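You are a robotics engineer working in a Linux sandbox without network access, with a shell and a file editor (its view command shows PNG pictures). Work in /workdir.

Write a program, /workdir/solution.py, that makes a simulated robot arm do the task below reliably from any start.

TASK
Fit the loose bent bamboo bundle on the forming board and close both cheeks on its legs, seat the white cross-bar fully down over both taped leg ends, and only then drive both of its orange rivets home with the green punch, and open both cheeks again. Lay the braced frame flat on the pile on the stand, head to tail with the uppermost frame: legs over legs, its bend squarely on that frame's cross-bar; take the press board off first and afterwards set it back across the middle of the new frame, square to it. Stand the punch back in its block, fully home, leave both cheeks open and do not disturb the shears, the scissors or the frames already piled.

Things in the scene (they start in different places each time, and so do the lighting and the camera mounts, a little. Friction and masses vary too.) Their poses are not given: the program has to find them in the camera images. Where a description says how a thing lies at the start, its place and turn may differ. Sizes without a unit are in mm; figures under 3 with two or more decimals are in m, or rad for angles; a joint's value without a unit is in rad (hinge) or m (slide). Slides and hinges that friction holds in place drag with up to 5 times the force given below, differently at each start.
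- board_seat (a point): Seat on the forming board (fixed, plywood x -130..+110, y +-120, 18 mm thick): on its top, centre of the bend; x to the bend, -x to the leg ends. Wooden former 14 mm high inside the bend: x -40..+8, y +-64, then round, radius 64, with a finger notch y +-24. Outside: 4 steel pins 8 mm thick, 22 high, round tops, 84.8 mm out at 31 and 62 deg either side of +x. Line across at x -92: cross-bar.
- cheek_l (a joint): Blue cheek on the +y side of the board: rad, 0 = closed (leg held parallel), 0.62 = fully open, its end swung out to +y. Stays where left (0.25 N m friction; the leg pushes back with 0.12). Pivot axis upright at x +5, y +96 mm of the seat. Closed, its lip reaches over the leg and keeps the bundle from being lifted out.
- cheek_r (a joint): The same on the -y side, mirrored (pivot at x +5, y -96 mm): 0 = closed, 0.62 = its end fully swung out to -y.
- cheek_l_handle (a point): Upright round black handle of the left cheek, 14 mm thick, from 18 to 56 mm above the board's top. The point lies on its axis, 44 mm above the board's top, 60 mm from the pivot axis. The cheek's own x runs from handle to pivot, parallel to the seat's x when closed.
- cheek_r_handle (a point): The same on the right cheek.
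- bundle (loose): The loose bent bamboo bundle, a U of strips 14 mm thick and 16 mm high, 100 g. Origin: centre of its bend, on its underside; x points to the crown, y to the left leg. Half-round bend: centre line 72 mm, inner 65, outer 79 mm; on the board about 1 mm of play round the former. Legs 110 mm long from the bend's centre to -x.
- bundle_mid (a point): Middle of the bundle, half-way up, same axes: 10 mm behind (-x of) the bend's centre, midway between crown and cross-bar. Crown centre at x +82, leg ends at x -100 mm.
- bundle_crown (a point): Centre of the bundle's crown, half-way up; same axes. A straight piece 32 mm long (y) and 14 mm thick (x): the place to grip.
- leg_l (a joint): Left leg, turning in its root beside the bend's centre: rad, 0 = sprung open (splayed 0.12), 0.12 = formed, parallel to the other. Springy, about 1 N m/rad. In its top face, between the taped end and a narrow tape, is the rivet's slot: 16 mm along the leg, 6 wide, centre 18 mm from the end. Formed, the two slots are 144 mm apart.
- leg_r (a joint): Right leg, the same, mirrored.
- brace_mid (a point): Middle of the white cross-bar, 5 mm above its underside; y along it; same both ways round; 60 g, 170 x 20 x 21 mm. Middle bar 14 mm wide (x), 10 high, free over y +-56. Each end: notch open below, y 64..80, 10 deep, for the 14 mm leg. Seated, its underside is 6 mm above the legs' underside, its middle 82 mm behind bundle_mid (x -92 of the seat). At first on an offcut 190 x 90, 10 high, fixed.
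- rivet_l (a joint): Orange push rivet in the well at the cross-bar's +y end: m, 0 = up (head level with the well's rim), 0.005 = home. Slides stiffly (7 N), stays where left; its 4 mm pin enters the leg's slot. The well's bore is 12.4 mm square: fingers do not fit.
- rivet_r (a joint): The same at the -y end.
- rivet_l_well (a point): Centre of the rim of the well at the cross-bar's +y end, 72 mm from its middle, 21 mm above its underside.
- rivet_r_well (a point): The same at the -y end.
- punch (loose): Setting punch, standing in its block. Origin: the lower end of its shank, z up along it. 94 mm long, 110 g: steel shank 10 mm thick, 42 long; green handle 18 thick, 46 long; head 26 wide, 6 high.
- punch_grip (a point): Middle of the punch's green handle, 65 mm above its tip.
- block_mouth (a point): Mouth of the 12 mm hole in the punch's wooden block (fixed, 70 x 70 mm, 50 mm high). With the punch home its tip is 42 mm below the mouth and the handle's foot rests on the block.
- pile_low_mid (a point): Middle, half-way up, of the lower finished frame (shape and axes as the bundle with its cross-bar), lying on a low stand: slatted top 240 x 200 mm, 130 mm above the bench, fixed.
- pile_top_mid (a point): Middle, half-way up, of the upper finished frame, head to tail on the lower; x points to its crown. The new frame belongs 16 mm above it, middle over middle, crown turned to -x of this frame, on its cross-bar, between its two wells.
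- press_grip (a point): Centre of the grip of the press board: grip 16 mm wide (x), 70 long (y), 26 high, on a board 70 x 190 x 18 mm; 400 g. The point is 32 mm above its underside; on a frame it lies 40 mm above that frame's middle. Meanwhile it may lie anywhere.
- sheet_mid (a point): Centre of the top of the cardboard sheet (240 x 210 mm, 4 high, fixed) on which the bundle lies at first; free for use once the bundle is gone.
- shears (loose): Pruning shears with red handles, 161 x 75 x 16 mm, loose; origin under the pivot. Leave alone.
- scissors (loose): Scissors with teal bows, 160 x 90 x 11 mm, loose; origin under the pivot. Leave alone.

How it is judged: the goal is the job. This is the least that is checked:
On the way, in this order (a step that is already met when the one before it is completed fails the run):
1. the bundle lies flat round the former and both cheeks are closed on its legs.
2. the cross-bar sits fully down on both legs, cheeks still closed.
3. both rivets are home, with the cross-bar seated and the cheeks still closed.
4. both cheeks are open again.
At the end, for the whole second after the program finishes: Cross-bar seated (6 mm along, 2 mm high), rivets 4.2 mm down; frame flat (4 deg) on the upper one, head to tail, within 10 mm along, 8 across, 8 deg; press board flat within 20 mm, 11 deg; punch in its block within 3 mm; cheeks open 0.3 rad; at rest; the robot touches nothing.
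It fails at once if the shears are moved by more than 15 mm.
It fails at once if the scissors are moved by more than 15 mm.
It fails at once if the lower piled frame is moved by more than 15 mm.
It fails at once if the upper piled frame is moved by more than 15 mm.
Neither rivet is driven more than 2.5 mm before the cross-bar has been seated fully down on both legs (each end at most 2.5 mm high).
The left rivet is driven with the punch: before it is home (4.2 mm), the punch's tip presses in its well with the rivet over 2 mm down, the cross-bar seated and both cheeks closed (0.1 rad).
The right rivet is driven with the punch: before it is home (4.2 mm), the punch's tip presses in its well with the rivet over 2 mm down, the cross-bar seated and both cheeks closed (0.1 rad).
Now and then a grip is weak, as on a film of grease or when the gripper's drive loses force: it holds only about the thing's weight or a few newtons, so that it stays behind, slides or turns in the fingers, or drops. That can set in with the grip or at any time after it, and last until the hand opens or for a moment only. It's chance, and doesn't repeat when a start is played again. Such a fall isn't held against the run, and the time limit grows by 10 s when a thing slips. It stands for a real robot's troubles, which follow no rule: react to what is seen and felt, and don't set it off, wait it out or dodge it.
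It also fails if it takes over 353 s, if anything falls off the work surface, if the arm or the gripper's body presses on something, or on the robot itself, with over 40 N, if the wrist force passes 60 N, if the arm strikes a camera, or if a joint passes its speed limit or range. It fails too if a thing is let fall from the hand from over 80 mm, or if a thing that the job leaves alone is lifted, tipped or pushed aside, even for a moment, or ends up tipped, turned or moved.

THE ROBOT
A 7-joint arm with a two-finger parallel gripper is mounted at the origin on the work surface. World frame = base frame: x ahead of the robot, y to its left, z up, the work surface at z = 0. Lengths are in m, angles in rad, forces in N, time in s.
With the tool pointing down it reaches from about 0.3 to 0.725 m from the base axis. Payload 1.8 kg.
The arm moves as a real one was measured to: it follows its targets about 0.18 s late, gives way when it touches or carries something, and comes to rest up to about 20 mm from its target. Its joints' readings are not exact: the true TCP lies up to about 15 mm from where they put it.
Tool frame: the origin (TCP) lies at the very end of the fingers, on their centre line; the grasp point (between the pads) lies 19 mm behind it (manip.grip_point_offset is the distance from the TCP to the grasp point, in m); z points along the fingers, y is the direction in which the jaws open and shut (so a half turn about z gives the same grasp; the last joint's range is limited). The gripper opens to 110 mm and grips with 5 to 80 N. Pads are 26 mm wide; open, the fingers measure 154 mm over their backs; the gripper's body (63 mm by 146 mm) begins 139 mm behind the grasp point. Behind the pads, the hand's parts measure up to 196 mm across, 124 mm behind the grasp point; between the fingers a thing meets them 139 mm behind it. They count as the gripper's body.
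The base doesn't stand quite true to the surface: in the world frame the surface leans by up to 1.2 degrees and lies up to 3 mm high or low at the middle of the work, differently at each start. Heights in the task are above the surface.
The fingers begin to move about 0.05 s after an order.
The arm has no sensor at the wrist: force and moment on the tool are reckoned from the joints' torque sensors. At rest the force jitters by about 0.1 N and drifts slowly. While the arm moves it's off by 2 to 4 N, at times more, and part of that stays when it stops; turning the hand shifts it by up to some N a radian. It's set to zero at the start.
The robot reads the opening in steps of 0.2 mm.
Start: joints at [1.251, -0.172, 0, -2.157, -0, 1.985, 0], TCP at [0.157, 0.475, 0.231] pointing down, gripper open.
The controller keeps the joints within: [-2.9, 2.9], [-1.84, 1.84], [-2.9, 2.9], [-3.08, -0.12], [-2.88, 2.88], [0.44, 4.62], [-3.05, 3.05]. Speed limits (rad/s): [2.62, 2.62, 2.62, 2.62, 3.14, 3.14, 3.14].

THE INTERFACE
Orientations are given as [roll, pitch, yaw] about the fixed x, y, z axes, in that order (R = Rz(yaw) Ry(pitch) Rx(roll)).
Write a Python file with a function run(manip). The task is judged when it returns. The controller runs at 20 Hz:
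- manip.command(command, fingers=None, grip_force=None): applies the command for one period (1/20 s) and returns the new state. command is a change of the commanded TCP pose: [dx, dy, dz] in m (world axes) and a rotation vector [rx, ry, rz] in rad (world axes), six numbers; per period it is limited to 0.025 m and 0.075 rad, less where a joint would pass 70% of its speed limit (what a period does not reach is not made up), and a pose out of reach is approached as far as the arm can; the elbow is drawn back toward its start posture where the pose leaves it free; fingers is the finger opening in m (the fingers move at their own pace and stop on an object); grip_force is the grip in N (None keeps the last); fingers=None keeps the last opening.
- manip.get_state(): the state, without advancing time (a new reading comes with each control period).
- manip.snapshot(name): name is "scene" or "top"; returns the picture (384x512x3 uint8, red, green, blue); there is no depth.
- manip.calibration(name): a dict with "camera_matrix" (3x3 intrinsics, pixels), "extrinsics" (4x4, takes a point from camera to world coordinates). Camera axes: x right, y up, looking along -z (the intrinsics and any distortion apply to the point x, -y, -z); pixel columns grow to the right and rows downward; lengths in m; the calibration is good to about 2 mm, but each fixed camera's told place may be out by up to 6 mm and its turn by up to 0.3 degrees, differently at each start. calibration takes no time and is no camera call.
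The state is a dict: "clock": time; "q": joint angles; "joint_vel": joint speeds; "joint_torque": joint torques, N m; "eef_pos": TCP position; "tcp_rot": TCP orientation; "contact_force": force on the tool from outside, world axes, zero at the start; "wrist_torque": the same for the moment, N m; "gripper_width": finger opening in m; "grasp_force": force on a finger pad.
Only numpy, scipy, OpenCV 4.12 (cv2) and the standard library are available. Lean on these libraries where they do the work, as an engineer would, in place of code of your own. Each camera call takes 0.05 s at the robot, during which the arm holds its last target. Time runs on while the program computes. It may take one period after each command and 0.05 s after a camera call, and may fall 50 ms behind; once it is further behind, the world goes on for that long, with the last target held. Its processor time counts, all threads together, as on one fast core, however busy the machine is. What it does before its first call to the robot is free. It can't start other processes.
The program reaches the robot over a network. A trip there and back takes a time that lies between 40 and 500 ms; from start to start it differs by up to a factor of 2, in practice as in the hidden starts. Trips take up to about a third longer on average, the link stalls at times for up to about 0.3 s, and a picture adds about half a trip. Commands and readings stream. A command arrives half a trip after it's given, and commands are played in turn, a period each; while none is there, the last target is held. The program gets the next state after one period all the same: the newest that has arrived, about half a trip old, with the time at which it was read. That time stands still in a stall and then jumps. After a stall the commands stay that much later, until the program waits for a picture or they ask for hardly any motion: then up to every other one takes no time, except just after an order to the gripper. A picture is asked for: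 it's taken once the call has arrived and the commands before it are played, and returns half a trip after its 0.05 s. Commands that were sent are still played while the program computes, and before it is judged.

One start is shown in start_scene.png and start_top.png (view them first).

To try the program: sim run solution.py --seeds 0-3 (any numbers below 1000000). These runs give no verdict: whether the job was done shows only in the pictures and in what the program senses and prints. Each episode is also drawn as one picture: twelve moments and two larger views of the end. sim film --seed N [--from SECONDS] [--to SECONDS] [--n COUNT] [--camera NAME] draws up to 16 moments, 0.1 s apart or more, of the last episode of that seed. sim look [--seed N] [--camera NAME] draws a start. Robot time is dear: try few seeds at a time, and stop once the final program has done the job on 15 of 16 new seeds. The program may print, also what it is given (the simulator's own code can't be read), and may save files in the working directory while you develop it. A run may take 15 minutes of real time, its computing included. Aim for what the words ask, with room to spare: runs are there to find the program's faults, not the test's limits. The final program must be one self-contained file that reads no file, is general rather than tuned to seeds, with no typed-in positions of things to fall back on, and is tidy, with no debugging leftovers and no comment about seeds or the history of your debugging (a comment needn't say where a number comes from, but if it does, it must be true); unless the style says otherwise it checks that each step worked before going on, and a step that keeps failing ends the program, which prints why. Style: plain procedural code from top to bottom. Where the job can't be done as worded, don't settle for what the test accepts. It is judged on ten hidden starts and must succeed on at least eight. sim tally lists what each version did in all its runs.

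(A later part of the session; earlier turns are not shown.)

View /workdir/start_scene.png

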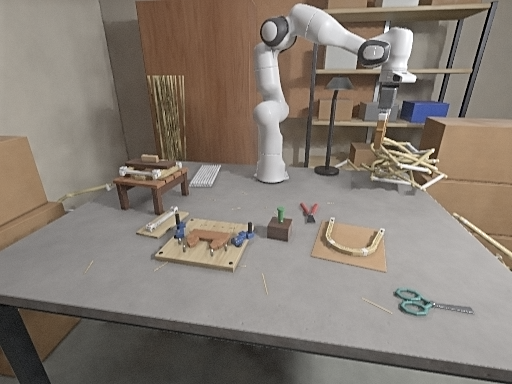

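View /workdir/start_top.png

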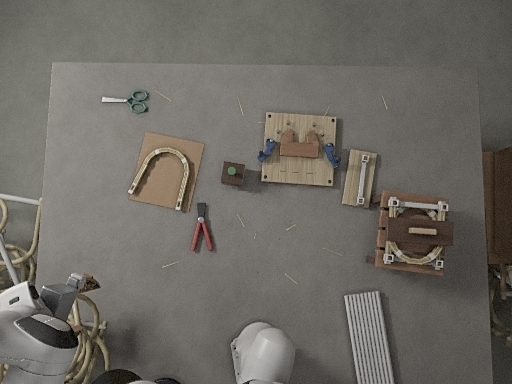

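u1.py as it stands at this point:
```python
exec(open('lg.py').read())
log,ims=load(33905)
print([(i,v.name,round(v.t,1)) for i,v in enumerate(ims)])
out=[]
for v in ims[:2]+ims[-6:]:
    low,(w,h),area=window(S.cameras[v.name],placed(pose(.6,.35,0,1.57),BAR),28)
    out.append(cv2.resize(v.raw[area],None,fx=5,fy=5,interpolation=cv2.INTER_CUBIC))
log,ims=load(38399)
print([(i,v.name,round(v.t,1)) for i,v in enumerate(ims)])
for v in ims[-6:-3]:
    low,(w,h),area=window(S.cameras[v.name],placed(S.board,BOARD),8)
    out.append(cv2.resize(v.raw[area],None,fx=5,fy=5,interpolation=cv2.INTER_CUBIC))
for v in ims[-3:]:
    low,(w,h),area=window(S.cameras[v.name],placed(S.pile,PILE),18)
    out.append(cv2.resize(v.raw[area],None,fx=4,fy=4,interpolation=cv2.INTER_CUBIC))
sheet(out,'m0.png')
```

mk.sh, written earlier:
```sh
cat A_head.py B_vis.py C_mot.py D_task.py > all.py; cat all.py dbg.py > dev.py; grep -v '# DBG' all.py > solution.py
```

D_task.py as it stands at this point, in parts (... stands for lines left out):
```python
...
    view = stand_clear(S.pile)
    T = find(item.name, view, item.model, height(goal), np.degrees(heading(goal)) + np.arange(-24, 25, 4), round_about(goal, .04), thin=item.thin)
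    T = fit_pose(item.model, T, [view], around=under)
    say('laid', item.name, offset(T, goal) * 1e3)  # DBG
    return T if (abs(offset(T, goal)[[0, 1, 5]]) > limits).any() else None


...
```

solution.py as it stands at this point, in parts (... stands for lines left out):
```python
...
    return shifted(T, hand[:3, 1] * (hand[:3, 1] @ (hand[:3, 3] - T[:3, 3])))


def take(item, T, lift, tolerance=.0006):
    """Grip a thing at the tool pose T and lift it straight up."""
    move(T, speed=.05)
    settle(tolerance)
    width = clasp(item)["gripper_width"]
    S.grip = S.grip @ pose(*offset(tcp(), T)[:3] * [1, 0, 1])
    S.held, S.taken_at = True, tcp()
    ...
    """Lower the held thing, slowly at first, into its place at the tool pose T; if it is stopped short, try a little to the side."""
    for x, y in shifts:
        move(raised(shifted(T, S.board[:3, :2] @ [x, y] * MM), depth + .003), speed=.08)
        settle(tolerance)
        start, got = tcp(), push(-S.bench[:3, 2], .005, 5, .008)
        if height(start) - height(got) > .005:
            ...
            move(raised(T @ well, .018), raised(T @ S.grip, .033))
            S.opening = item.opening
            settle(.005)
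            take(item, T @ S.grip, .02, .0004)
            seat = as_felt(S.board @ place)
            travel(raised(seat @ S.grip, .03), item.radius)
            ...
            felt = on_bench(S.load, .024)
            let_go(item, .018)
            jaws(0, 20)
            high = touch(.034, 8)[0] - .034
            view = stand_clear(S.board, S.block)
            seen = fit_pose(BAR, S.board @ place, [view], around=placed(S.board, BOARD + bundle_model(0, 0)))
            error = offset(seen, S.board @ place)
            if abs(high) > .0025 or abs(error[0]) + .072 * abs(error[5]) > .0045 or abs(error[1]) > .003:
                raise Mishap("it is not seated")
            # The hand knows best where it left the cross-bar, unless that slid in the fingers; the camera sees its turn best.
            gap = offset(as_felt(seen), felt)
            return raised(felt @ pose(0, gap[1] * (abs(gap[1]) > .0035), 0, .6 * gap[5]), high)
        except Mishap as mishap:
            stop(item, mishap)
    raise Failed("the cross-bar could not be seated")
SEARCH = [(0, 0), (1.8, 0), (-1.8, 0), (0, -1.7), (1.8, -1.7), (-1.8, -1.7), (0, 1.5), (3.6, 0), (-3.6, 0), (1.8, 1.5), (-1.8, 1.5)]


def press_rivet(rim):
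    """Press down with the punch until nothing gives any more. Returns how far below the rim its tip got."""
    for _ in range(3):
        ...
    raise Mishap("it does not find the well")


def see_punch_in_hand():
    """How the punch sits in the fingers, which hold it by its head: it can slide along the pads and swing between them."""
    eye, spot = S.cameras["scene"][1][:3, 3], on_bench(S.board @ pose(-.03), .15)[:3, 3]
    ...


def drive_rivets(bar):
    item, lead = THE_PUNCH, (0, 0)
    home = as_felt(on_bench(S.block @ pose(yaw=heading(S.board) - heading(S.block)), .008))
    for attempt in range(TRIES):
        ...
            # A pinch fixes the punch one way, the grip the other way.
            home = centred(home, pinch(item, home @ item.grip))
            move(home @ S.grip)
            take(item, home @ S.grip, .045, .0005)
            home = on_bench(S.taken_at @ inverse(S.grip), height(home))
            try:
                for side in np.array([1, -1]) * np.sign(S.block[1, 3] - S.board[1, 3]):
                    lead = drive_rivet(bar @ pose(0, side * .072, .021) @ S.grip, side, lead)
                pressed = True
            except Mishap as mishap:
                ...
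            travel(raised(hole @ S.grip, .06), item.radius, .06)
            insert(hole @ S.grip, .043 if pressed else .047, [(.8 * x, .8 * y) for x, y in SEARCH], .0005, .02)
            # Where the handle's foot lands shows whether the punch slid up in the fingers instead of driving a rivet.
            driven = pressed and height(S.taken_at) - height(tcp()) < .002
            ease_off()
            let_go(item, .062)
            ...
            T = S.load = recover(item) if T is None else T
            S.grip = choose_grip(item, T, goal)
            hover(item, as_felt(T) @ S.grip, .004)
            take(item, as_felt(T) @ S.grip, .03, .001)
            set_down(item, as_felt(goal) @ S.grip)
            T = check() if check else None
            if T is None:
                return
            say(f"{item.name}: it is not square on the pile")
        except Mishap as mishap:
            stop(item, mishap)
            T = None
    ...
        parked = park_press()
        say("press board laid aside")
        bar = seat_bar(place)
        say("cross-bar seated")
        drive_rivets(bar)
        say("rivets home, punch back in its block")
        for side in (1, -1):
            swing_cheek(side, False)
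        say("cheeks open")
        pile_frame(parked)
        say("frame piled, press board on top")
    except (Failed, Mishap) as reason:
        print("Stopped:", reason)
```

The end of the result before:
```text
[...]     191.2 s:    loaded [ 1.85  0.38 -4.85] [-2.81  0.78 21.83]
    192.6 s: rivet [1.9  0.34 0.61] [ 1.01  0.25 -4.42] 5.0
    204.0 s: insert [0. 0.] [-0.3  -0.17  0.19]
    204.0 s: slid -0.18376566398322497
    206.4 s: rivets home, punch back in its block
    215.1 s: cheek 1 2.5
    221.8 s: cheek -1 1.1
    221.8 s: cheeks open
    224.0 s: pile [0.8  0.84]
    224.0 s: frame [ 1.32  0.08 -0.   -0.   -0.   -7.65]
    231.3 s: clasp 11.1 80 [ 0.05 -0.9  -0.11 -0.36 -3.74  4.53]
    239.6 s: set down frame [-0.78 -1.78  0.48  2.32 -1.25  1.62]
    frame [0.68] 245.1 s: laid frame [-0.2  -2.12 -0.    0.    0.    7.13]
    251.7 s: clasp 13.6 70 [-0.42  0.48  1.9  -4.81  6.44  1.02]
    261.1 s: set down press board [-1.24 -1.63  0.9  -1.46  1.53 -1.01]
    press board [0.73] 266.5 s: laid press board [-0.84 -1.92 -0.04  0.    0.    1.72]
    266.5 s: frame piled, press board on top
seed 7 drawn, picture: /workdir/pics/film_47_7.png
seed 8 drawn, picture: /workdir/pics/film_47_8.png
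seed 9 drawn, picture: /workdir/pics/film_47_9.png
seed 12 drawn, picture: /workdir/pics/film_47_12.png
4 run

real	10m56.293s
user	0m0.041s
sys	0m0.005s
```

```bash
cd /workdir && export OMP_NUM_THREADS=1 OPENBLAS_NUM_THREADS=1; cat > u1.py <<'E'
exec(open('lg.py').read())
out=[]
for tag,tt in ((35634,139.4),(35634,181.3),(31354,140.1),(36950,140.6),(33143,136.3)):
    log,ims=load(tag);v=min([v for v in ims if v.name=='top'],key=lambda v:abs(v.t-tt));vars(S).update(v.S)
    seat=S.board@pose(-.0905,0,.006);ar=placed(S.board, BOARD + bundle_model(0, 0))
    for sp in ((.02,.02,0,0,0,.3),(.004,.002,0,0,0,.05)):
        T=fit_pose(BAR,seat,[v],sp,around=ar);print(tag,offset(T,seat)[[0,1,5]]*1e3,end=' ')
    T0=shifted(seat,align(v,placed(seat,BAR),2,True)[1]*[1,1,0]);T=fit_pose(BAR,T0,[v],(.004,.004,0,0,0,.05),around=ar);print(offset(T,seat)[[0,1,5]]*1e3,round(align(v,placed(T,BAR),0,True)[0],2))
    out.append(overlay(v,placed(T,BAR)+placed(S.board,BOARD[:1]),5))
for tag in (31354,36950,35634,33143):
    log,ims=load(tag)
    for v in ims[-3:]:
        low,(w,h),area=window(S.cameras[v.name],placed(S.pile,PILE),14)
        out.append(cv2.resize(v.raw[area],None,fx=3,fy=3,interpolation=cv2.INTER_CUBIC))
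sheet(out,'m0.png')
E
python3 u1.py
```

View /workdir/m0.png

```text
35634 [ 1.28 -0.76 -9.18] 35634 [ 1.24  0.86 -1.29] [ 1.57  1.03 -5.01] 0.58
35634 [ 1.37  0.78 -0.78] 35634 [0.71 1.47 9.13] [ 0.73  0.11 -0.59] 0.54
31354 [-2.83 -0.17 -1.1 ] 31354 [-2.81  0.13 -3.25] [-2.8  -0.04 -1.45] 0.69
36950 [-0.82  0.85 18.14] 36950 [-0.8   0.78 18.08] [-0.86  0.27 16.04] 0.74
33143 [-0.52  0.15 -4.93] 33143 [-0.33  0.51 -5.8 ] [-0.31  1.03 -6.13] 0.71
```

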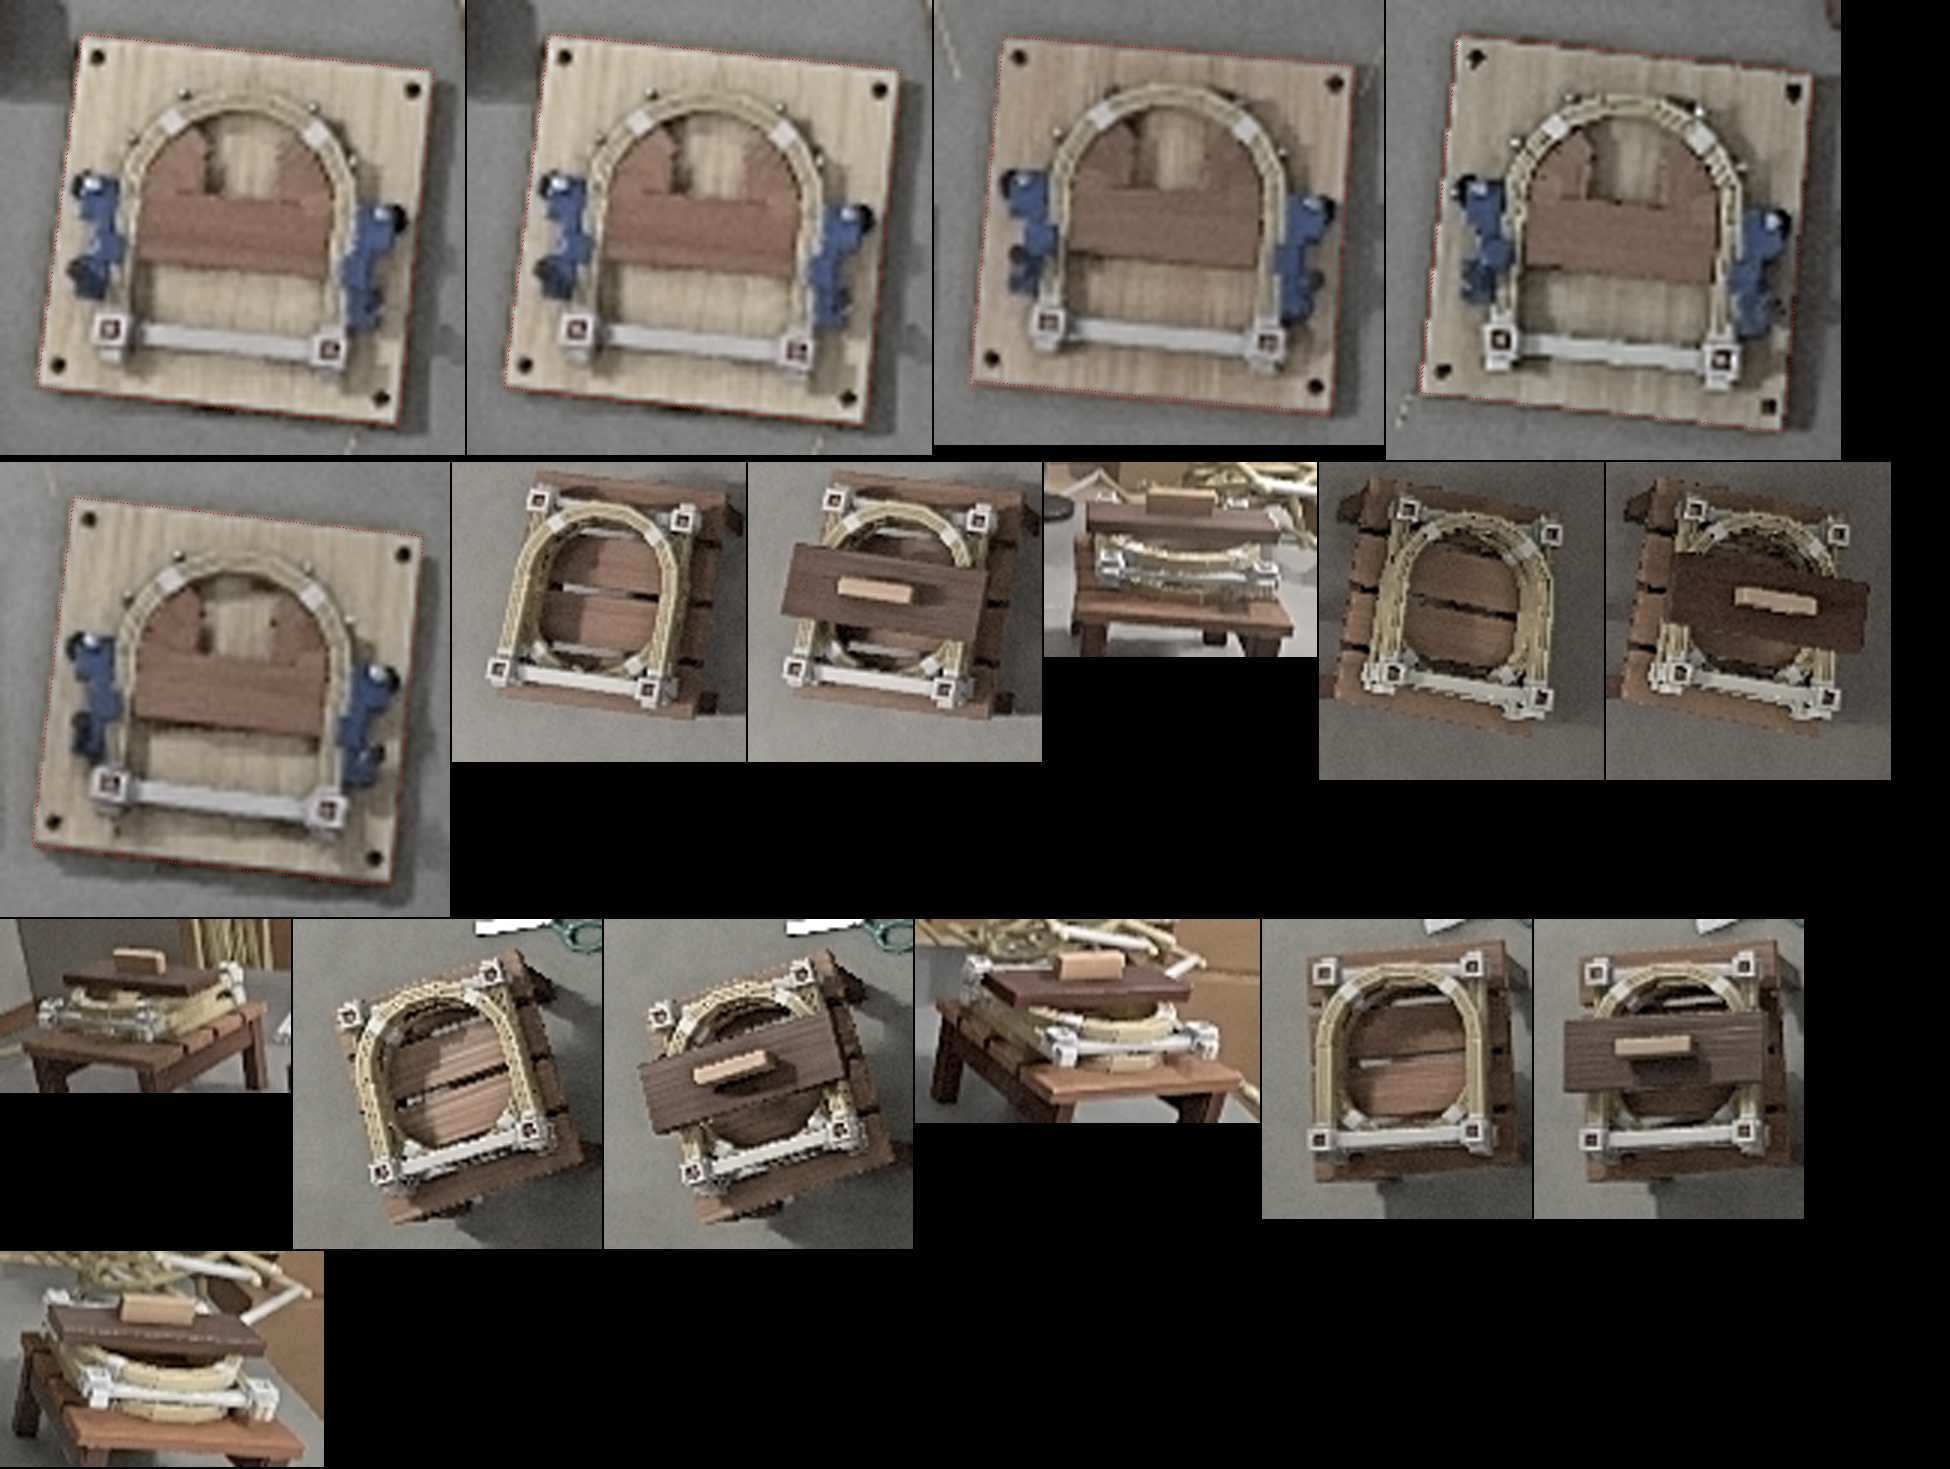

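```bash
cd /workdir && python3 - <<'E'
def sub(s,a,b):
    assert a in s,a
    return s.replace(a,b)
s=open('D_task.py').read()
s=sub(s,"def take(item, T, lift, tolerance=.0006):","def take(item, T, lift):")
s=sub(s,'''    settle(tolerance)
    width = clasp''','''    settle(.0009)
    width = clasp''')
s=sub(s,".02, .0004)",".02)");s=sub(s,".045, .0005)",".045)");s=sub(s,".03, .001)\n",".03)\n")
s=sub(s,'''            seen = fit_pose(BAR, S.board @ place, [view], around=placed(S.board, BOARD + bundle_model(0, 0)))''','''            seen = fit_pose(BAR, S.board @ place, [view], (.004, .0015, 0, 0, 0, .03), placed(S.board, BOARD + bundle_model(0, 0)))''')
s=sub(s," or abs(error[1]) > .003:",":")
s=sub(s,"high = touch(.034, 8)[0] - .034","high = touch(.034, 8)[0] + TIP_GIVE - .034")
s=sub(s,'''            # The hand knows best where it left the cross-bar, unless that slid in the fingers; the camera sees its turn best.
            gap = offset(as_felt(seen), felt)
            return raised(felt @ pose(0, gap[1] * (abs(gap[1]) > .0035), 0, .6 * gap[5]), high)
''','''            say(f"cross-bar seated, {error[0] / MM:.1f} mm along and {high / MM:.1f} mm up from its place")
            # The hand knows best where it left the cross-bar, unless that slid in the fingers; the camera helps with its turn.
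            gap = offset(as_felt(seen), felt)
            return felt @ pose(0, gap[1] * (abs(gap[1]) > .0035), high, .5 * gap[5])
''')
a=s.index("def press_rivet");b=s.index("def see_punch_in_hand")
s=s[:a]+'''def press_rivet(well):
    """Press down with the punch until nothing gives any more. Returns how deep its tip got into the well."""
    for _ in range(3):
        first = push(-UP, height(tcp()) - height(well @ S.grip) + .008, 2.5, .008)
        hang = height(first) - height(well @ S.grip)
        if hang > .007:
            raise Mishap("it stops above the well")
        if hang > .002:  # the punch has crept down in the fingers
            S.grip = pose(z=hang) @ S.grip
        push(-UP, .0048, 36, .035, dither=0, steer=np.inf)
        rest(LAG)
        say('   loaded', force())  # DBG
        ease_off()
        moved, depth = height(first) - height(tcp()), height(well @ S.grip) - height(tcp())
        say('rivet', offset(first @ inverse(S.grip), well)[:3] * 1e3, offset(tcp() @ inverse(S.grip), well)[:3] * 1e3, round(moved * 1e3, 1))  # DBG
        if moved > .0063 or depth > .008:
            raise Mishap("it slides in the fingers")
        if moved < .001 or max(moved, depth) > .0047:
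            break
    return max(moved, depth)


def drive_rivet(bar, side, lead):
    """Search for a well's bore, beginning at the shift lead, and drive its rivet home. Returns the shift that found it."""
    well = bar @ pose(0, side * .072, .021)
    travel(raised(well @ S.grip, .015), THE_PUNCH.radius, .046)
    for shift in np.multiply(SEARCH, [1, side]) + lead:
        move(raised(shifted(well @ S.grip, S.board[:3, :2] @ shift * MM), .0025), speed=.05)
        settle(.0004)
        depth = press_rivet(well)
        if depth > .0038:
            say(f"{'left' if side > 0 else 'right'} rivet home, {depth / MM:.1f} mm down")
            move(raised(S.target, .014), speed=.05)
            return shift
        say("the punch has missed the bore")
    raise Mishap("it does not find the well")


'''+s[b:]
s=sub(s,"drive_rivet(bar @ pose(0, side * .072, .021) @ S.grip, side, lead)","drive_rivet(bar, side, lead)")
s=sub(s,"item, lead = THE_PUNCH, (0, 0)","item, lead = THE_PUNCH, (.5, 0)")
s=sub(s,"pressed and height(S.taken_at) - height(tcp()) < .002","pressed and height(home @ S.grip) - height(tcp()) < .002")
s=sub(s,'''    say('laid', item.name, offset(T, goal) * 1e3)  # DBG
    return T if (abs(offset(T, goal)[[0, 1, 5]]) > limits).any() else None''','''    along, across, turn = error = offset(T, goal)[[0, 1, 5]]
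    say(f"{item.name} lies {along / MM:.1f} mm along, {across / MM:.1f} mm across and {np.degrees(turn):.1f} deg from its place")
    return T if (abs(error) > limits).any() else None''')
s=sub(s,'''            say(f"{item.name}: it is not square on the pile")
''','')
s=sub(s,'''        say("cross-bar seated")
''','')
s=sub(s,'say("rivets home, punch back in its block")','say("punch back in its block")')
s=sub(s,'say("frame piled, press board on top")','say("done")')
open('D_task.py','w').write(s)
E
sh mk.sh; python3 -m pyflakes solution.py 2>&1 | head; awk 'length>130{print FILENAME":"FNR": "length}' solution.py; sed -n '/- motion/,$p' solution.py
```

```text
solution.py:365: 133
solution.py:433: 136
solution.py:448: 139
solution.py:451: 139
solution.py:476: 131
solution.py:628: 140
solution.py:870: 133
solution.py:905: 131
solution.py:947: 139
solution.py:1005: 131
solution.py:1098: 131
solution.py:1112: 132
solution.py:1256: 146
solution.py:1265: 139
# ------------------------------------------------------------------ motion

PERIOD = .05
LAG = 8  # periods from a command until its effect is read
JOINT_STIFFNESS = np.diag([40, 30, 50, 25, 35, 25, 10])
FLANGE_STIFFNESS = np.diag([430] * 3 + [15] * 3)
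DITHER_TORQUE = np.array([-1.1, 2.1, -1.15, 1.3, .85, -1.15, -.45])  # about each joint's friction
MOST_BIAS = np.repeat([.05, .15], 3)
ELBOW_SPAN = .706  # the most allowed from shoulder to wrist; the straight arm measures .719
UP = np.array([0, 0, 1.0])


def start_arm():
    S.state = S.manip.get_state()
    S.frames = true_frames(S.state, S.unknowns)
    S.target, S.sent = S.frames[7], arm_frames(S.state["q"])[7]
    S.bias, S.axis, S.beat, S.opening, S.squeeze = np.zeros(6), None, 0, .11, 20
    S.good_bias, S.held, S.calm = S.bias, False, S.state["contact_force"]
    S.past = [SimpleNamespace(target=S.target, bias=S.bias, tcp=S.target, force=S.calm, clock=S.state["clock"])] * 16


def tcp():
    """The true pose of the TCP, averaged over one cycle of the dither."""
    last = S.past[-1].tcp
    return shifted(last, np.mean([difference(p.tcp, last) for p in S.past[-4:]], axis=0))


def force(count=4):
    return np.mean([p.force for p in S.past[-count:]], axis=0)


def within_reach(T, lead):
    """T, leaned toward the base as far as needed to keep the elbow bent when the command leads it by that much."""
    commanded = shifted(T, lead)
    wrist = commanded[:3, 3] - TOOL_LENGTH * commanded[:3, 2]
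    outward = np.r_[wrist[:2], 0] / norm(wrist[:2])
    excess = norm(wrist - LINKS[6][0] * outward - LINKS[0][1] * UP) - ELBOW_SPAN
    return shifted(T, np.r_[0, 0, 0, np.cross(outward, UP) * excess / .31]) if excess > 0 else T


def tick(dither=1.0, servo=1.0):
    """One period: steer toward S.target. Along S.axis, if there is one, the tool may be blocked."""
    J, flange = (jacobian(S.frames, S.frames[7, :3, 3] - back * S.frames[7, :3, 2]) for back in (0, TOOL_LENGTH - .107))
    K = JOINT_STIFFNESS + flange.T @ FLANGE_STIFFNESS @ flange
    S.give = J @ np.linalg.solve(K, J[:3].T)
    S.beat += 1
    shake = np.linalg.lstsq(K @ np.linalg.pinv(J) / DITHER_TORQUE[:, None], np.ones(7), rcond=None)[0]
    extra = shake * dither * (1 if S.beat % 4 < 2 else -1)

    read = arm_frames(S.state["q"])[7]
    misread = difference(read, S.frames[7])
    S.target, due = within_reach(S.target, S.bias + misread), S.past[-LAG - 1]
    error = difference(due.target, tcp())
    pace = difference(S.target, S.past[0].target) / (len(S.past) * PERIOD)
    change = error - (S.bias - due.bias)
    if S.axis is not None:
        # A blocked tool would bend the soft arm sideways; lead the command so that it only pushes.
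        along = np.r_[S.axis, 0, 0, 0]
        blocked = max(0, error @ along - .0005 - .15 * abs(pace @ along))
        extra += blocked * (S.give @ S.axis / (S.axis @ S.give[:3] @ S.axis) - along)
        change -= (change @ along) * along
        pace -= (pace @ along) * along
    if norm(pace[:3]) < .02 and norm(pace[3:]) < .03:
        S.bias = np.clip(S.bias + .085 * servo * change, -MOST_BIAS, MOST_BIAS)
        extra += .2 * servo * error * (S.axis is None)

    # Stay within the controller's limits, so that the commanded pose remains known.
    step = difference(shifted(S.target, S.bias + misread + extra), S.sent)
    ahead = arm_frames(S.state["q"] + np.linalg.pinv(J) @ difference(S.sent, read))
    turn = np.linalg.pinv(jacobian(ahead, ahead[7, :3, 3])) @ step
    step /= max(1, norm(step[:3]) / .024, norm(step[3:]) / .074, abs(turn).max() / .075)
    S.state = S.manip.command(step, fingers=S.opening, grip_force=S.squeeze)
    S.sent = shifted(S.sent, step)
    S.frames = true_frames(S.state, S.unknowns)
    S.past = S.past[1:] + [SimpleNamespace(target=S.target, bias=S.bias, tcp=S.frames[7],
                                           force=S.state["contact_force"], clock=S.state["clock"])]
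    if S.held:
        S.load = S.frames[7] @ inverse(S.grip)
        if S.state["gripper_width"] < .003:
            raise Mishap("it has slipped out of the fingers")
    if S.axis is None and servo:
        S.calm = S.calm + .01 * (force() - S.calm)
        if norm(force() - S.calm) > 16:
            raise Mishap("the hand met something")


def rest(periods):
    for _ in range(periods):
        tick(dither=0, servo=0)


def settle(tolerance=.0004):
    """Wait until the tool is at its target."""
    good = 0
    for _ in range(90):
        tick()
        error = difference(S.target, tcp())
        good = good + 1 if max(norm(error[:2]), abs(error[2]) / 2, norm(error[3:]) * .06) < tolerance else 0
        if good >= (5 if tolerance < .001 else 2):
            break
    if norm(error[:3]) > .02:
        raise Mishap("the arm does not reach its target")


def polar(T):
    """A tool pose as radius, azimuth, height, spin of the hand from the arm's plane, and two tilts."""
    tilt = Rotation.align_vectors([T[:3, 2]], [-UP])[0]
    azimuth = np.arctan2(T[1, 3], T[0, 3])
    spin = wrap(heading(tilt.inv().as_matrix() @ T[:3, :3]) - azimuth)
    return np.r_[np.hypot(*T[:2, 3]), azimuth, T[2, 3], spin, tilt.as_rotvec()[:2]]


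def from_polar(p):
    return pose(p[0] * np.cos(p[1]), p[0] * np.sin(p[1]), p[2], p[1] + p[3], p[4:]) @ DOWN


def move(*waypoints, speed=.4):
    """Glide through tool poses, rounding the corners; the dither sets in toward the end."""
    points = np.array([polar(T) for T in (S.target, *waypoints)])
    legs = np.diff(points, axis=0)
    lengths = np.maximum(norm(legs[:, :3] * [1.4, .55, 1], axis=1) / speed, norm(np.c_[legs[:, 1] + legs[:, 3], legs[:, 4:]], axis=1) / 1.2)
    times = np.maximum(1.5 * lengths, .25 + 2.5 * np.sqrt(norm(legs[:, :3], axis=1)) * .7)
    starts = np.r_[0, np.cumsum(times[:-1] - .35 * np.minimum(times[:-1], times[1:]))]
    total = starts[-1] + times[-1]
    for t in np.arange(1, total / PERIOD + 1) * PERIOD:
        u = np.clip((t - starts) / times, 0, 1)
        S.target = from_polar(points[0] + (u * u * (3 - 2 * u)) @ legs)
        tick(dither=float(total - t < .5 or speed < .1))


def raised(T, height):
    return shifted(T, S.bench[:3, 2] * height)


def travel(goal, radius=.07, hang=0.0):
    """Go up, across and down to goal, clear of everything, with a load of that radius that hangs that far below the TCP."""
    a, b = polar(S.target), polar(goal)
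    if norm((goal - S.target)[:2, 3]) < .012 and abs(a[3] - b[3]) < .1:
        return move(goal)
    path = np.array([from_polar(a + (b - a) * u)[:2, 3] for u in np.linspace(0, 1, 12)])
    level = .085
    for T, size, top in ((S.block, .03, .125), (S.pile, .16, .245)):
        if norm(path - T[:2, 3], axis=1).min() < size + radius:
            level = max(level, top)
    level += hang + .01
    over = [shifted(T, UP * (level - T[2, 3])) for T in (S.target, goal)]
    move(*[T for T, end in zip(over, (S.target, goal)) if end[2, 3] < level - .002], goal)


def push(direction, reach, newtons, speed=.02, dither=1.0, steer=2.5):
    """Advance until the tool is stopped with that force, or has gone reach. Returns the pose it got to.

    The tool is steered along its line while the force is below steer; above that it may slide aside.
    """
    start, zero = tcp()[:3, 3], force(12)
    if S.axis is None:
        S.good_bias = S.bias
    S.axis = direction
    for _ in range(400):
        give, now = direction @ S.give[:3] @ direction, tcp()[:3, 3]
        sensed = (zero - force()) @ direction
        bent = (S.past[-LAG].target[:3, 3] - now) @ direction / give
        # Friction in the joints can pass for a light contact in either reading; a real one also stops the tool.
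        felt, before = min(sensed, bent - 1.5), np.mean([p.tcp[:3, 3] for p in S.past[-8:-4]], axis=0)
        stopped = (now - before) @ direction < .0005 and S.past[-1].clock - S.past[-4].clock > 2 * PERIOD
        if (stopped and (felt > newtons or bent > 1.4 * newtons + 5)) or sensed > 44 or (now - start) @ direction > reach:
            break
        S.target = shifted(S.target, direction * PERIOD * min(speed, 1.1 * give * (newtons + 4 - felt)))
        tick(dither, servo=float(min(abs(bent), abs(sensed)) < steer))
    return tcp()


def ease_off(back=0.0):
    """End a push: take the force off and draw back a little."""
    start, wound = S.target, S.bias - S.good_bias
    excess = (start[:3, 3] - tcp()[:3, 3]) @ S.axis + back
    periods = 4 + int(abs(excess) / .003)
    for i in range(periods + LAG):
        share = min(1, (i + 1) / periods)
        S.target, S.bias = shifted(start, -S.axis * excess * share), S.good_bias + wound * (1 - share)
        tick(dither=0, servo=0)
    S.axis = None


def jaws(opening, squeeze=None):
    """Move the fingers and wait until they have stopped. Returns the opening."""
    S.opening, S.squeeze = opening, squeeze or S.squeeze
    rest(8)
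    for _ in range(20):
        before = S.state["gripper_width"]
        rest(3)
        if abs(S.state["gripper_width"] - before) < .0003:
            break
    return S.state["gripper_width"]


def back_away():
    """Stop whatever the arm is doing, take any force off and rise a little."""
    S.axis, S.held = None, False
    start, goal = S.target, raised(tcp(), .025)
    for u in np.linspace(0, 1, 16):
        S.target = shifted(start, u * difference(goal, start))
        S.bias = S.bias + (S.good_bias - S.bias) * .2
        rest(1)
    rest(LAG)
    S.calm = force()


# ---------------------------------------------------------------- handling

TRIES = 4
TIP_GIVE = .001  # by which the fingertips yield when they touch a narrow thing
ACROSS = pose(yaw=np.pi / 2) @ DOWN  # tool pointing down with its jaws along x
HALF_TURN = pose(yaw=np.pi)


def thing(name, model, grip, top, opening, squeeze, thickness, radius):
    """Grip: place of the TCP on the thing. Top: the thing's height there. Radius: its reach from the grip."""
    return SimpleNamespace(name=name, model=model, grip=pose(*grip) @ ACROSS, top=top, opening=opening,
                           squeeze=squeeze, thickness=thickness, radius=radius, thin=top < .02)


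THE_FORMER = thing("former", BOARD, (-.016, 0, .002), .014, .075, 30, .048, .07)
THE_BUNDLE = thing("bundle", BUNDLE, (.072, 0, .0015), .016, .040, 70, .014, .17)
THE_FRAME = thing("frame", FRAME, (.072, 0, .0015), .016, .038, 80, .014, .19)
THE_BAR = thing("cross-bar", BAR, (0, 0, .0015), .010, .032, 70, .014, .09)
THE_WELL = thing("well", BAR, (0, 0, .0155), .021, .046, 30, .020, .09)
THE_PUNCH = thing("punch", PUNCH, (0, 0, .046), .094, .050, 80, .018, .03)
THE_PRESS = thing("press board", PRESS, (0, 0, .023), .045, .050, 70, .016, .10)
PUNCH_GRIP = pose(z=.046) @ DOWN  # jaws along the cross-bar, so that the tip cannot swing outward


def say(*words):
    print(f"{S.state['clock']:5.1f} s:", *words)


def height(T):
    return (inverse(S.bench) @ T)[2, 3]


def on_bench(T, level):
    """T laid level with the bench, at a height above it."""
    local = inverse(S.bench) @ T
    return S.bench @ pose(local[0, 3], local[1, 3], level, heading(local))


def at_level(T, level):
    """T moved along the top camera's line of sight to a height."""
    ray = T[:3, 3] - S.cameras["top"][1][:3, 3]
    return shifted(T, ray * (level - height(T)) / (ray @ S.bench[:3, 2]))


def offset(T, frame):
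    """x, y, z, and the three turns of T, in a frame."""
    return difference(inverse(frame) @ T, np.eye(4))


def azimuth(T):
    return np.arctan2(T[1, 3], T[0, 3])


def as_felt(T):
    """A pose from the camera, corrected by what the arm has felt of its sideways error."""
    return shifted(T, [0, S.aside + S.stretch * (T[1, 3] - S.board[1, 3]), 0])


def stand_clear(of, toward=None):
    """Swing the arm out of the top camera's view of a place, and take the picture."""
    side = np.sign(azimuth(toward) - azimuth(of)) if toward is not None else np.sign(.25 - azimuth(of))
    travel(from_polar([.47, np.clip(azimuth(of) + side * (1.0 if side > 0 else 1.15), -.9, .9), .27, polar(S.target)[3], 0, 0]))
    rest(4)
    return look("top")


def touch(level, newtons=3.5, leeway=.009):
    """Lower the fingertips onto a surface that is expected at a level. Returns their height and the state there."""
    settle(.002)
    got, state = push(-UP, height(S.target) - level + leeway + .002, newtons), S.state
    ease_off(.001)
    if abs(height(got) - level) > leeway:
        raise Mishap("the surface is not where it should be")
    return height(got), state


def learn_level(level):
    """Touch a surface at a known level, and let the calibration learn from it."""
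    S.touches.append((touch(level)[1], "bench", 2, level))
    calibrate()


def choose_grip(item, *poses):
    """Of the two ways round to grip, the one that keeps the last joint best in range."""
    return min((item.grip, item.grip @ HALF_TURN), key=lambda g: max(abs(polar(T @ g)[3] - .3) for T in poses))


def hover(item, T, gap):
    """Bring the open hand down over a thing, to a gap above the tool pose T."""
    S.opening = item.opening
    travel(raised(T, item.top - item.grip[2, 3] + .015))
    settle(.004)
    move(raised(T, gap), speed=.12)


def clasp(item):
    """Shut the jaws on a thing; if the grip feels weak, open them and grip anew. Returns the state with them shut."""
    for _ in range(TRIES):
        jaws(0, 15)
        width = jaws(0, item.squeeze)
        if max(.004, item.thickness - .010) < width < item.thickness + .003 and S.state["grasp_force"] > .75 * item.squeeze:
            return S.state
        say(f"{item.name}: the grip is not firm")
        jaws(item.opening)
    raise Mishap("the fingers do not close on it")


def pinch(item, T):
    """Shut the jaws on a thing at the tool pose T, and open them again. Returns the state when they were centred on it."""
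    move(T, speed=.05)
    settle(.0012)
    state = clasp(item)
    jaws(item.opening)
    return state


def centred(T, state):
    """T moved along the jaws until it is midway between them, as they were in that state."""
    hand = true_frames(state, S.unknowns)[7]
    return shifted(T, hand[:3, 1] * (hand[:3, 1] @ (hand[:3, 3] - T[:3, 3])))


def take(item, T, lift):
    """Grip a thing at the tool pose T and lift it straight up."""
    move(T, speed=.05)
    settle(.0009)
    width = clasp(item)["gripper_width"]
    S.grip = S.grip @ pose(*offset(tcp(), T)[:3] * [1, 0, 1])
    S.held, S.taken_at = True, tcp()
    move(raised(T, lift), speed=.07)
    if abs(S.state["gripper_width"] - width) > .002:
        push(-UP, lift, 4)
        ease_off()
        let_go(item, .03)
        raise Mishap("it slides in the fingers")


def let_go(item, rise):
    S.held = False
    jaws(item.opening)
    S.calm = force()
< truncated lines 364-500 >
...)
    behind, cheeks = placed(S.board, BOARD), placed(S.board, cheek_model(1, 0) + cheek_model(-1, 0))

    def build(x):
        return behind + placed(S.board @ pose(x[0], x[1], 0, x[2]), bundle_model(x[3] + x[2], x[4] - x[2])) + cheeks

    x = fit(build, [.0012, .0012, .012, .012, .012], [.004, .004, .04, .02, .02], [top])[0]
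    T, model = S.board @ pose(x[0], x[1], 0, x[2]), bundle_model(x[3] + x[2], x[4] - x[2])
    score = align(top, placed(T, model), 0, True)[0]
    lifted = offset(fit_pose(model, T, [look("scene")], (0, 0, .01, .1, .1, 0), behind), T)
    if score < .3 or norm(x[:2]) > .005 or abs(x[3:]).max() > .05 or lifted[2] > .006:
        raise Mishap("it does not lie round the former")
    left, right = (apply(T @ pose(0, s * .072, 0, -s * (splay + s * x[2])), [-.092, 0, 0]) for s, splay in ((1, x[3]), (-1, x[4])))
    middle = apply(inverse(S.board), (left + right) / 2)
    return inverse(S.board) @ T, pose(middle[0], .5 * middle[1], .006, .7 * x[2])


def square_up(formed):
    """Closing the cheeks in turn can twist the bundle round the former; turn it back by its crown."""
    item = THE_BUNDLE
    start, end = (raised(as_felt(S.board @ T) @ item.grip, .002) for T in (formed, formed @ pose(yaw=-heading(formed))))
    hover(item, start, 0)
    settle(.0015)
    clasp(item)
    move(end, speed=.02)
    settle(.0008)
    let_go(item, .025)


def form_bundle():
    """Returns the cross-bar's place, from the board."""
    item, closed = THE_BUNDLE, {}
    T = S.load = find(item.name, S.first["top"], BUNDLE, .004, range(-48, 49, 6), round_about(S.sheet, .07), thin=True)
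    for attempt in range(TRIES):
        try:
            for side in list(closed):
                swing_cheek(side, False)
                del closed[side]
            T = recover(item) if attempt else T
            S.grip = choose_grip(item, T, S.board)
            hover(item, T @ S.grip, .007)
            if attempt == 0:
                learn_level(.004)
                T = on_bench(fit_pose(BUNDLE, at_level(T, .004), [S.first["top"]]), .004)
            take(item, T @ S.grip, .025)
            sideways = fit_round_former()
            let_go(item, .025)
            for side in (1, -1):
                closed[side] = None
                closed[side] = swing_cheek(side, True)
            if closed[1] + closed[-1] > .007:
                raise Mishap("the cheeks do not close fully")
            S.aside = (closed[1] - closed[-1]) / 2
            formed, place = see_formed()
            if abs(heading(formed)) > .05:
                square_up(formed)
                formed, place = see_formed()
            # The cheeks' stops tell the arm's sideways error at the board, the pins how that changes across the bench.
            across = T[1, 3] - S.board[1, 3]
            S.stretch = np.clip(-sideways * across / (across ** 2 + .01), -.02, .02)
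            return place
        except Mishap as mishap:
            stop(item, mishap)
    raise Failed("the bundle could not be formed")


def choose_well(T):
    """The tool's pose, from the cross-bar at T, for pinching a well: the nearer one, unless the pile is in the way."""
    def room(side):
        spot = apply(T, [0, side * .072, 0])
        return min(.23, norm((spot - S.pile[:3, 3])[:2])) - .01 * norm(spot)

    well = pose(0, max((1, -1), key=room) * .072, .0155) @ DOWN
    return min((well, well @ HALF_TURN), key=lambda g: abs(polar(T @ g)[3] - .3))


def seat_bar(place):
    """Returns the seated cross-bar's pose, as the arm finds it."""
    item = THE_BAR
    T = S.load = find(item.name, S.first["top"], BAR, .010, np.degrees(heading(S.offcut)) + np.arange(-24, 25, 4),
                      round_about(S.offcut, .035), thin=True, tries=3)
    for attempt in range(TRIES):
        try:
            T = recover(item) if attempt else T
            T = min((T, T @ HALF_TURN), key=lambda P: abs(polar(P @ item.grip)[3] - .8))
            S.grip, well = item.grip, choose_well(T)
            hover(THE_WELL, as_felt(T) @ well, .002)
            if attempt == 0:
                learn_level(.020 - TIP_GIVE)  # one finger lands on the middle bar
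                T = on_bench(fit_pose(BAR, at_level(T, .010), [S.first["top"]]), .010)
            # A pinch on one well fixes the cross-bar lengthwise, the grip on its middle crosswise.
            T = centred(as_felt(T) @ well, pinch(THE_WELL, as_felt(T) @ well)) @ inverse(well)
            move(raised(T @ well, .018), raised(T @ S.grip, .033))
            S.opening = item.opening
            settle(.005)
            take(item, T @ S.grip, .02)
            seat = as_felt(S.board @ place)
            travel(raised(seat @ S.grip, .03), item.radius)
            insert(seat @ S.grip, .010, [(0, y) for y in (0, 1.4, -1.4, 2.8, -2.8, 4.2, -4.2)], .0005)
            ease_off()
            felt = on_bench(S.load, .024)
            let_go(item, .018)
            jaws(0, 20)
            high = touch(.034, 8)[0] + TIP_GIVE - .034
            view = stand_clear(S.board, S.block)
            seen = fit_pose(BAR, S.board @ place, [view], (.004, .0015, 0, 0, 0, .03), placed(S.board, BOARD + bundle_model(0, 0)))
            error = offset(seen, S.board @ place)
            if abs(high) > .0025 or abs(error[0]) + .072 * abs(error[5]) > .0045:
                raise Mishap("it is not seated")
            say(f"cross-bar seated, {error[0] / MM:.1f} mm along and {high / MM:.1f} mm up from its place")
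            # The hand knows best where it left the cross-bar, unless that slid in the fingers; the camera helps with its turn.
            gap = offset(as_felt(seen), felt)
            return felt @ pose(0, gap[1] * (abs(gap[1]) > .0035), high, .5 * gap[5])
        except Mishap as mishap:
            stop(item, mishap)
    raise Failed("the cross-bar could not be seated")


# Shifts in mm along the legs and outward. Pressing on a well's outer rim can tip the cross-bar, so inward comes first.
SEARCH = [(0, 0), (1.8, 0), (-1.8, 0), (0, -1.7), (1.8, -1.7), (-1.8, -1.7), (0, 1.5), (3.6, 0), (-3.6, 0), (1.8, 1.5), (-1.8, 1.5)]


def press_rivet(well):
    """Press down with the punch until nothing gives any more. Returns how deep its tip got into the well."""
    for _ in range(3):
        first = push(-UP, height(tcp()) - height(well @ S.grip) + .008, 2.5, .008)
        hang = height(first) - height(well @ S.grip)
        if hang > .007:
            raise Mishap("it stops above the well")
        if hang > .002:  # the punch has crept down in the fingers
            S.grip = pose(z=hang) @ S.grip
        push(-UP, .0048, 36, .035, dither=0, steer=np.inf)
        rest(LAG)
        ease_off()
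        moved, depth = height(first) - height(tcp()), height(well @ S.grip) - height(tcp())
        if moved > .0063 or depth > .008:
            raise Mishap("it slides in the fingers")
        if moved < .001 or max(moved, depth) > .0047:
            break
    return max(moved, depth)


def drive_rivet(bar, side, lead):
    """Search for a well's bore, beginning at the shift lead, and drive its rivet home. Returns the shift that found it."""
    well = bar @ pose(0, side * .072, .021)
    travel(raised(well @ S.grip, .015), THE_PUNCH.radius, .046)
    for shift in np.multiply(SEARCH, [1, side]) + lead:
        move(raised(shifted(well @ S.grip, S.board[:3, :2] @ shift * MM), .0025), speed=.05)
        settle(.0004)
        depth = press_rivet(well)
        if depth > .0038:
            say(f"{'left' if side > 0 else 'right'} rivet home, {depth / MM:.1f} mm down")
            move(raised(S.target, .014), speed=.05)
            return shift
        say("the punch has missed the bore")
    raise Mishap("it does not find the well")


def see_punch_in_hand():
    """How the punch sits in the fingers, which hold it by its head: it can slide along the pads and swing between them."""
    eye, spot = S.cameras["scene"][1][:3, 3], on_bench(S.board @ pose(-.03), .15)[:3, 3]
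    travel(pose(*spot, np.arctan2(*(eye - spot)[1::-1])) @ ACROSS, THE_PUNCH.radius, .07)
    rest(12)
    view, hand = look("scene"), S.frames[7]
    fingers = finger_model(S.state["gripper_width"], apply(inverse(hand), eye))

    def hung(x):
        return inverse(PUNCH_GRIP) @ pose(x[0], 0, .091 + x[1], 0, (0, x[2])) @ pose(z=-.091)

    def build(x, punch=PUNCH):
        return placed(hand @ pose(x[3], 0, x[4]), fingers[:2] + placed(hung(x), punch) + fingers[2:])

    guesses = [np.array([0, z, swing, 0, 0]) for z in np.arange(-.036, .017, .004) for swing in np.arange(-.3, .31, .025)]
    guess = max(guesses, key=lambda x: align(view, build(x, [prism(disc(4), 0, 42, "dark")]), 1, True)[0])
    x = fit(lambda x: build(guess + x), [.0012, .0012, .015, .0012, .0012], [.001, .005, .05, .003, .003], [view])[0]
    return inverse(hung(guess + x))


def punch_stands():
    """Whether the punch is seen standing in its block."""
    view = stand_clear(S.block)
    head = on_level("top", cv2.minMaxLoc(cv2.blur(greenness(view), (5, 5)))[3], .095)
    return norm((head - S.block[:3, 3])[:2]) < .012


def drive_rivets(bar):
    item, lead = THE_PUNCH, (.5, 0)
    home = as_felt(on_bench(S.block @ pose(yaw=heading(S.board) - heading(S.block)), .008))
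    for attempt in range(TRIES):
        try:
            if attempt and not punch_stands():
                raise Failed("the punch has fallen")
            S.grip = PUNCH_GRIP
            hover(item, home @ item.grip, .004)
            home = guess = on_bench(home, touch(.050)[0] - .042)
            # A pinch fixes the punch one way, the grip the other way.
            home = centred(home, pinch(item, home @ item.grip))
            move(home @ S.grip)
            take(item, home @ S.grip, .045)
            home = on_bench(S.taken_at @ inverse(S.grip), height(home))
            try:
                for side in np.array([1, -1]) * np.sign(S.block[1, 3] - S.board[1, 3]):
                    lead = drive_rivet(bar, side, lead)
                pressed = True
            except Mishap as mishap:
                if S.state["gripper_width"] < .004:
                    raise
                stop(item, mishap)
                S.grip, pressed = see_punch_in_hand(), False
            # Where the punch pulled the hand aside it stood at the wall of its hole, whose middle lies further that way.
            hole = shifted(home, np.clip((home - guess)[:3, 3], -.0007, .0007) * [1, 1, 0])
            travel(raised(hole @ S.grip, .06), item.radius, .06)
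            insert(hole @ S.grip, .043 if pressed else .047, [(.8 * x, .8 * y) for x, y in SEARCH], .0005, .02)
            # Where the handle's foot lands shows whether the punch slid up in the fingers instead of driving a rivet.
            driven = pressed and height(home @ S.grip) - height(tcp()) < .002
            ease_off()
            let_go(item, .062)
            if driven:
                return
        except Mishap as mishap:
            stop(item, mishap)
            if S.opening == 0 and S.state["gripper_width"] > .004:
                raise Failed("the punch does not go back into its block")
    raise Failed("the rivets could not be driven")


def transfer(item, T, goal, check=None):
    """Move a thing from T to goal. Check returns the pose at which it is then seen, or None if that is right."""
    for _ in range(TRIES):
        try:
            T = S.load = recover(item) if T is None else T
            S.grip = choose_grip(item, T, goal)
            hover(item, as_felt(T) @ S.grip, .004)
            take(item, as_felt(T) @ S.grip, .03)
            set_down(item, as_felt(goal) @ S.grip)
            T = check() if check else None
            if T is None:
                return
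        except Mishap as mishap:
            stop(item, mishap)
            T = None
    raise Failed(f"the {item.name} could not be laid in its place")


def see_pile(view):
    """Poses of the lower and upper piled frames. Only its colours tell the pile from one turned end for end."""
    options, tinted = [], SimpleNamespace(**{**vars(view), "brightness": .15})
    for turn in (0, np.pi):
        T = on_bench(at_level(S.pile, .146), .146) @ pose(yaw=turn) @ pose(.010)
        T = shifted(T, align(view, placed(T, PILE), 4)[1] * [1, 1, 0])

        def both(x):
            return T @ inverse(NEXT_FRAME) @ pose(x[0], x[1], 0, x[2]), T @ pose(x[3], x[4], 0, x[5])

        frames = both(fit(lambda x: [part for P in both(x) for part in placed(P, FRAME)],
                          [.0012, .0012, .012] * 2, [.01, .01, .1] * 2, [view])[0])
        options.append((align(tinted, [part for P in frames for part in placed(P, FRAME)], 0)[0], frames))
    return max(options, key=lambda option: option[0])[1]


def off_target(item, goal, under, limits):
    """The pose of a thing just laid on the pile if it is further from goal than limits (x, y, yaw), else None."""
    view = stand_clear(S.pile)
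    T = find(item.name, view, item.model, height(goal), np.degrees(heading(goal)) + np.arange(-24, 25, 4), round_about(goal, .04), thin=item.thin)
    T = fit_pose(item.model, T, [view], around=under)
    along, across, turn = error = offset(T, goal)[[0, 1, 5]]
    say(f"{item.name} lies {along / MM:.1f} mm along, {across / MM:.1f} mm across and {np.degrees(turn):.1f} deg from its place")
    return T if (abs(error) > limits).any() else None


def park_press():
    """Move the press board from the pile to the sheet. Returns its pose there."""
    press = find("press board", S.first["top"], PRESS, .162, np.degrees(heading(S.pile)) + np.arange(-15, 16, 5), round_about(S.pile, .04))
    press = fit_pose(PRESS, press, [S.first["top"]])
    parked = on_bench(S.sheet @ pose(yaw=wrap(heading(press) - heading(S.sheet), np.pi)), .004)
    transfer(THE_PRESS, press, parked)
    return parked


def pile_frame(parked):
    view = stand_clear(S.board, S.sheet)
    lower, upper = see_pile(view)
    goal, pile = upper @ NEXT_FRAME, placed(lower, FRAME) + placed(upper, FRAME)
    frame = fit_pose(FRAME, S.board, [view], around=placed(S.board, BOARD))
    transfer(THE_FRAME, frame, goal, lambda: off_target(THE_FRAME, goal, pile, (.005, .0045, .07)))
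    middle = goal @ PRESS_SEAT
    S.pile_level = height(middle)
    middle = middle @ pose(yaw=np.pi * round(wrap(heading(parked) - heading(middle)) / np.pi))
    transfer(THE_PRESS, parked, middle, lambda: off_target(THE_PRESS, middle, pile + placed(goal, FRAME), (.009, .009, .09)))


def run(manip):
    cv2.setNumThreads(1)
    S.manip = manip
    try:
        survey()
        start_arm()
        calibrate_arm()
        place = form_bundle()
        say("bundle formed, cheeks closed")
        parked = park_press()
        say("press board laid aside")
        bar = seat_bar(place)
        drive_rivets(bar)
        say("punch back in its block")
        for side in (1, -1):
            swing_cheek(side, False)
        say("cheeks open")
        pile_frame(parked)
        say("done")
    except (Failed, Mishap) as reason:
        print("Stopped:", reason)
```

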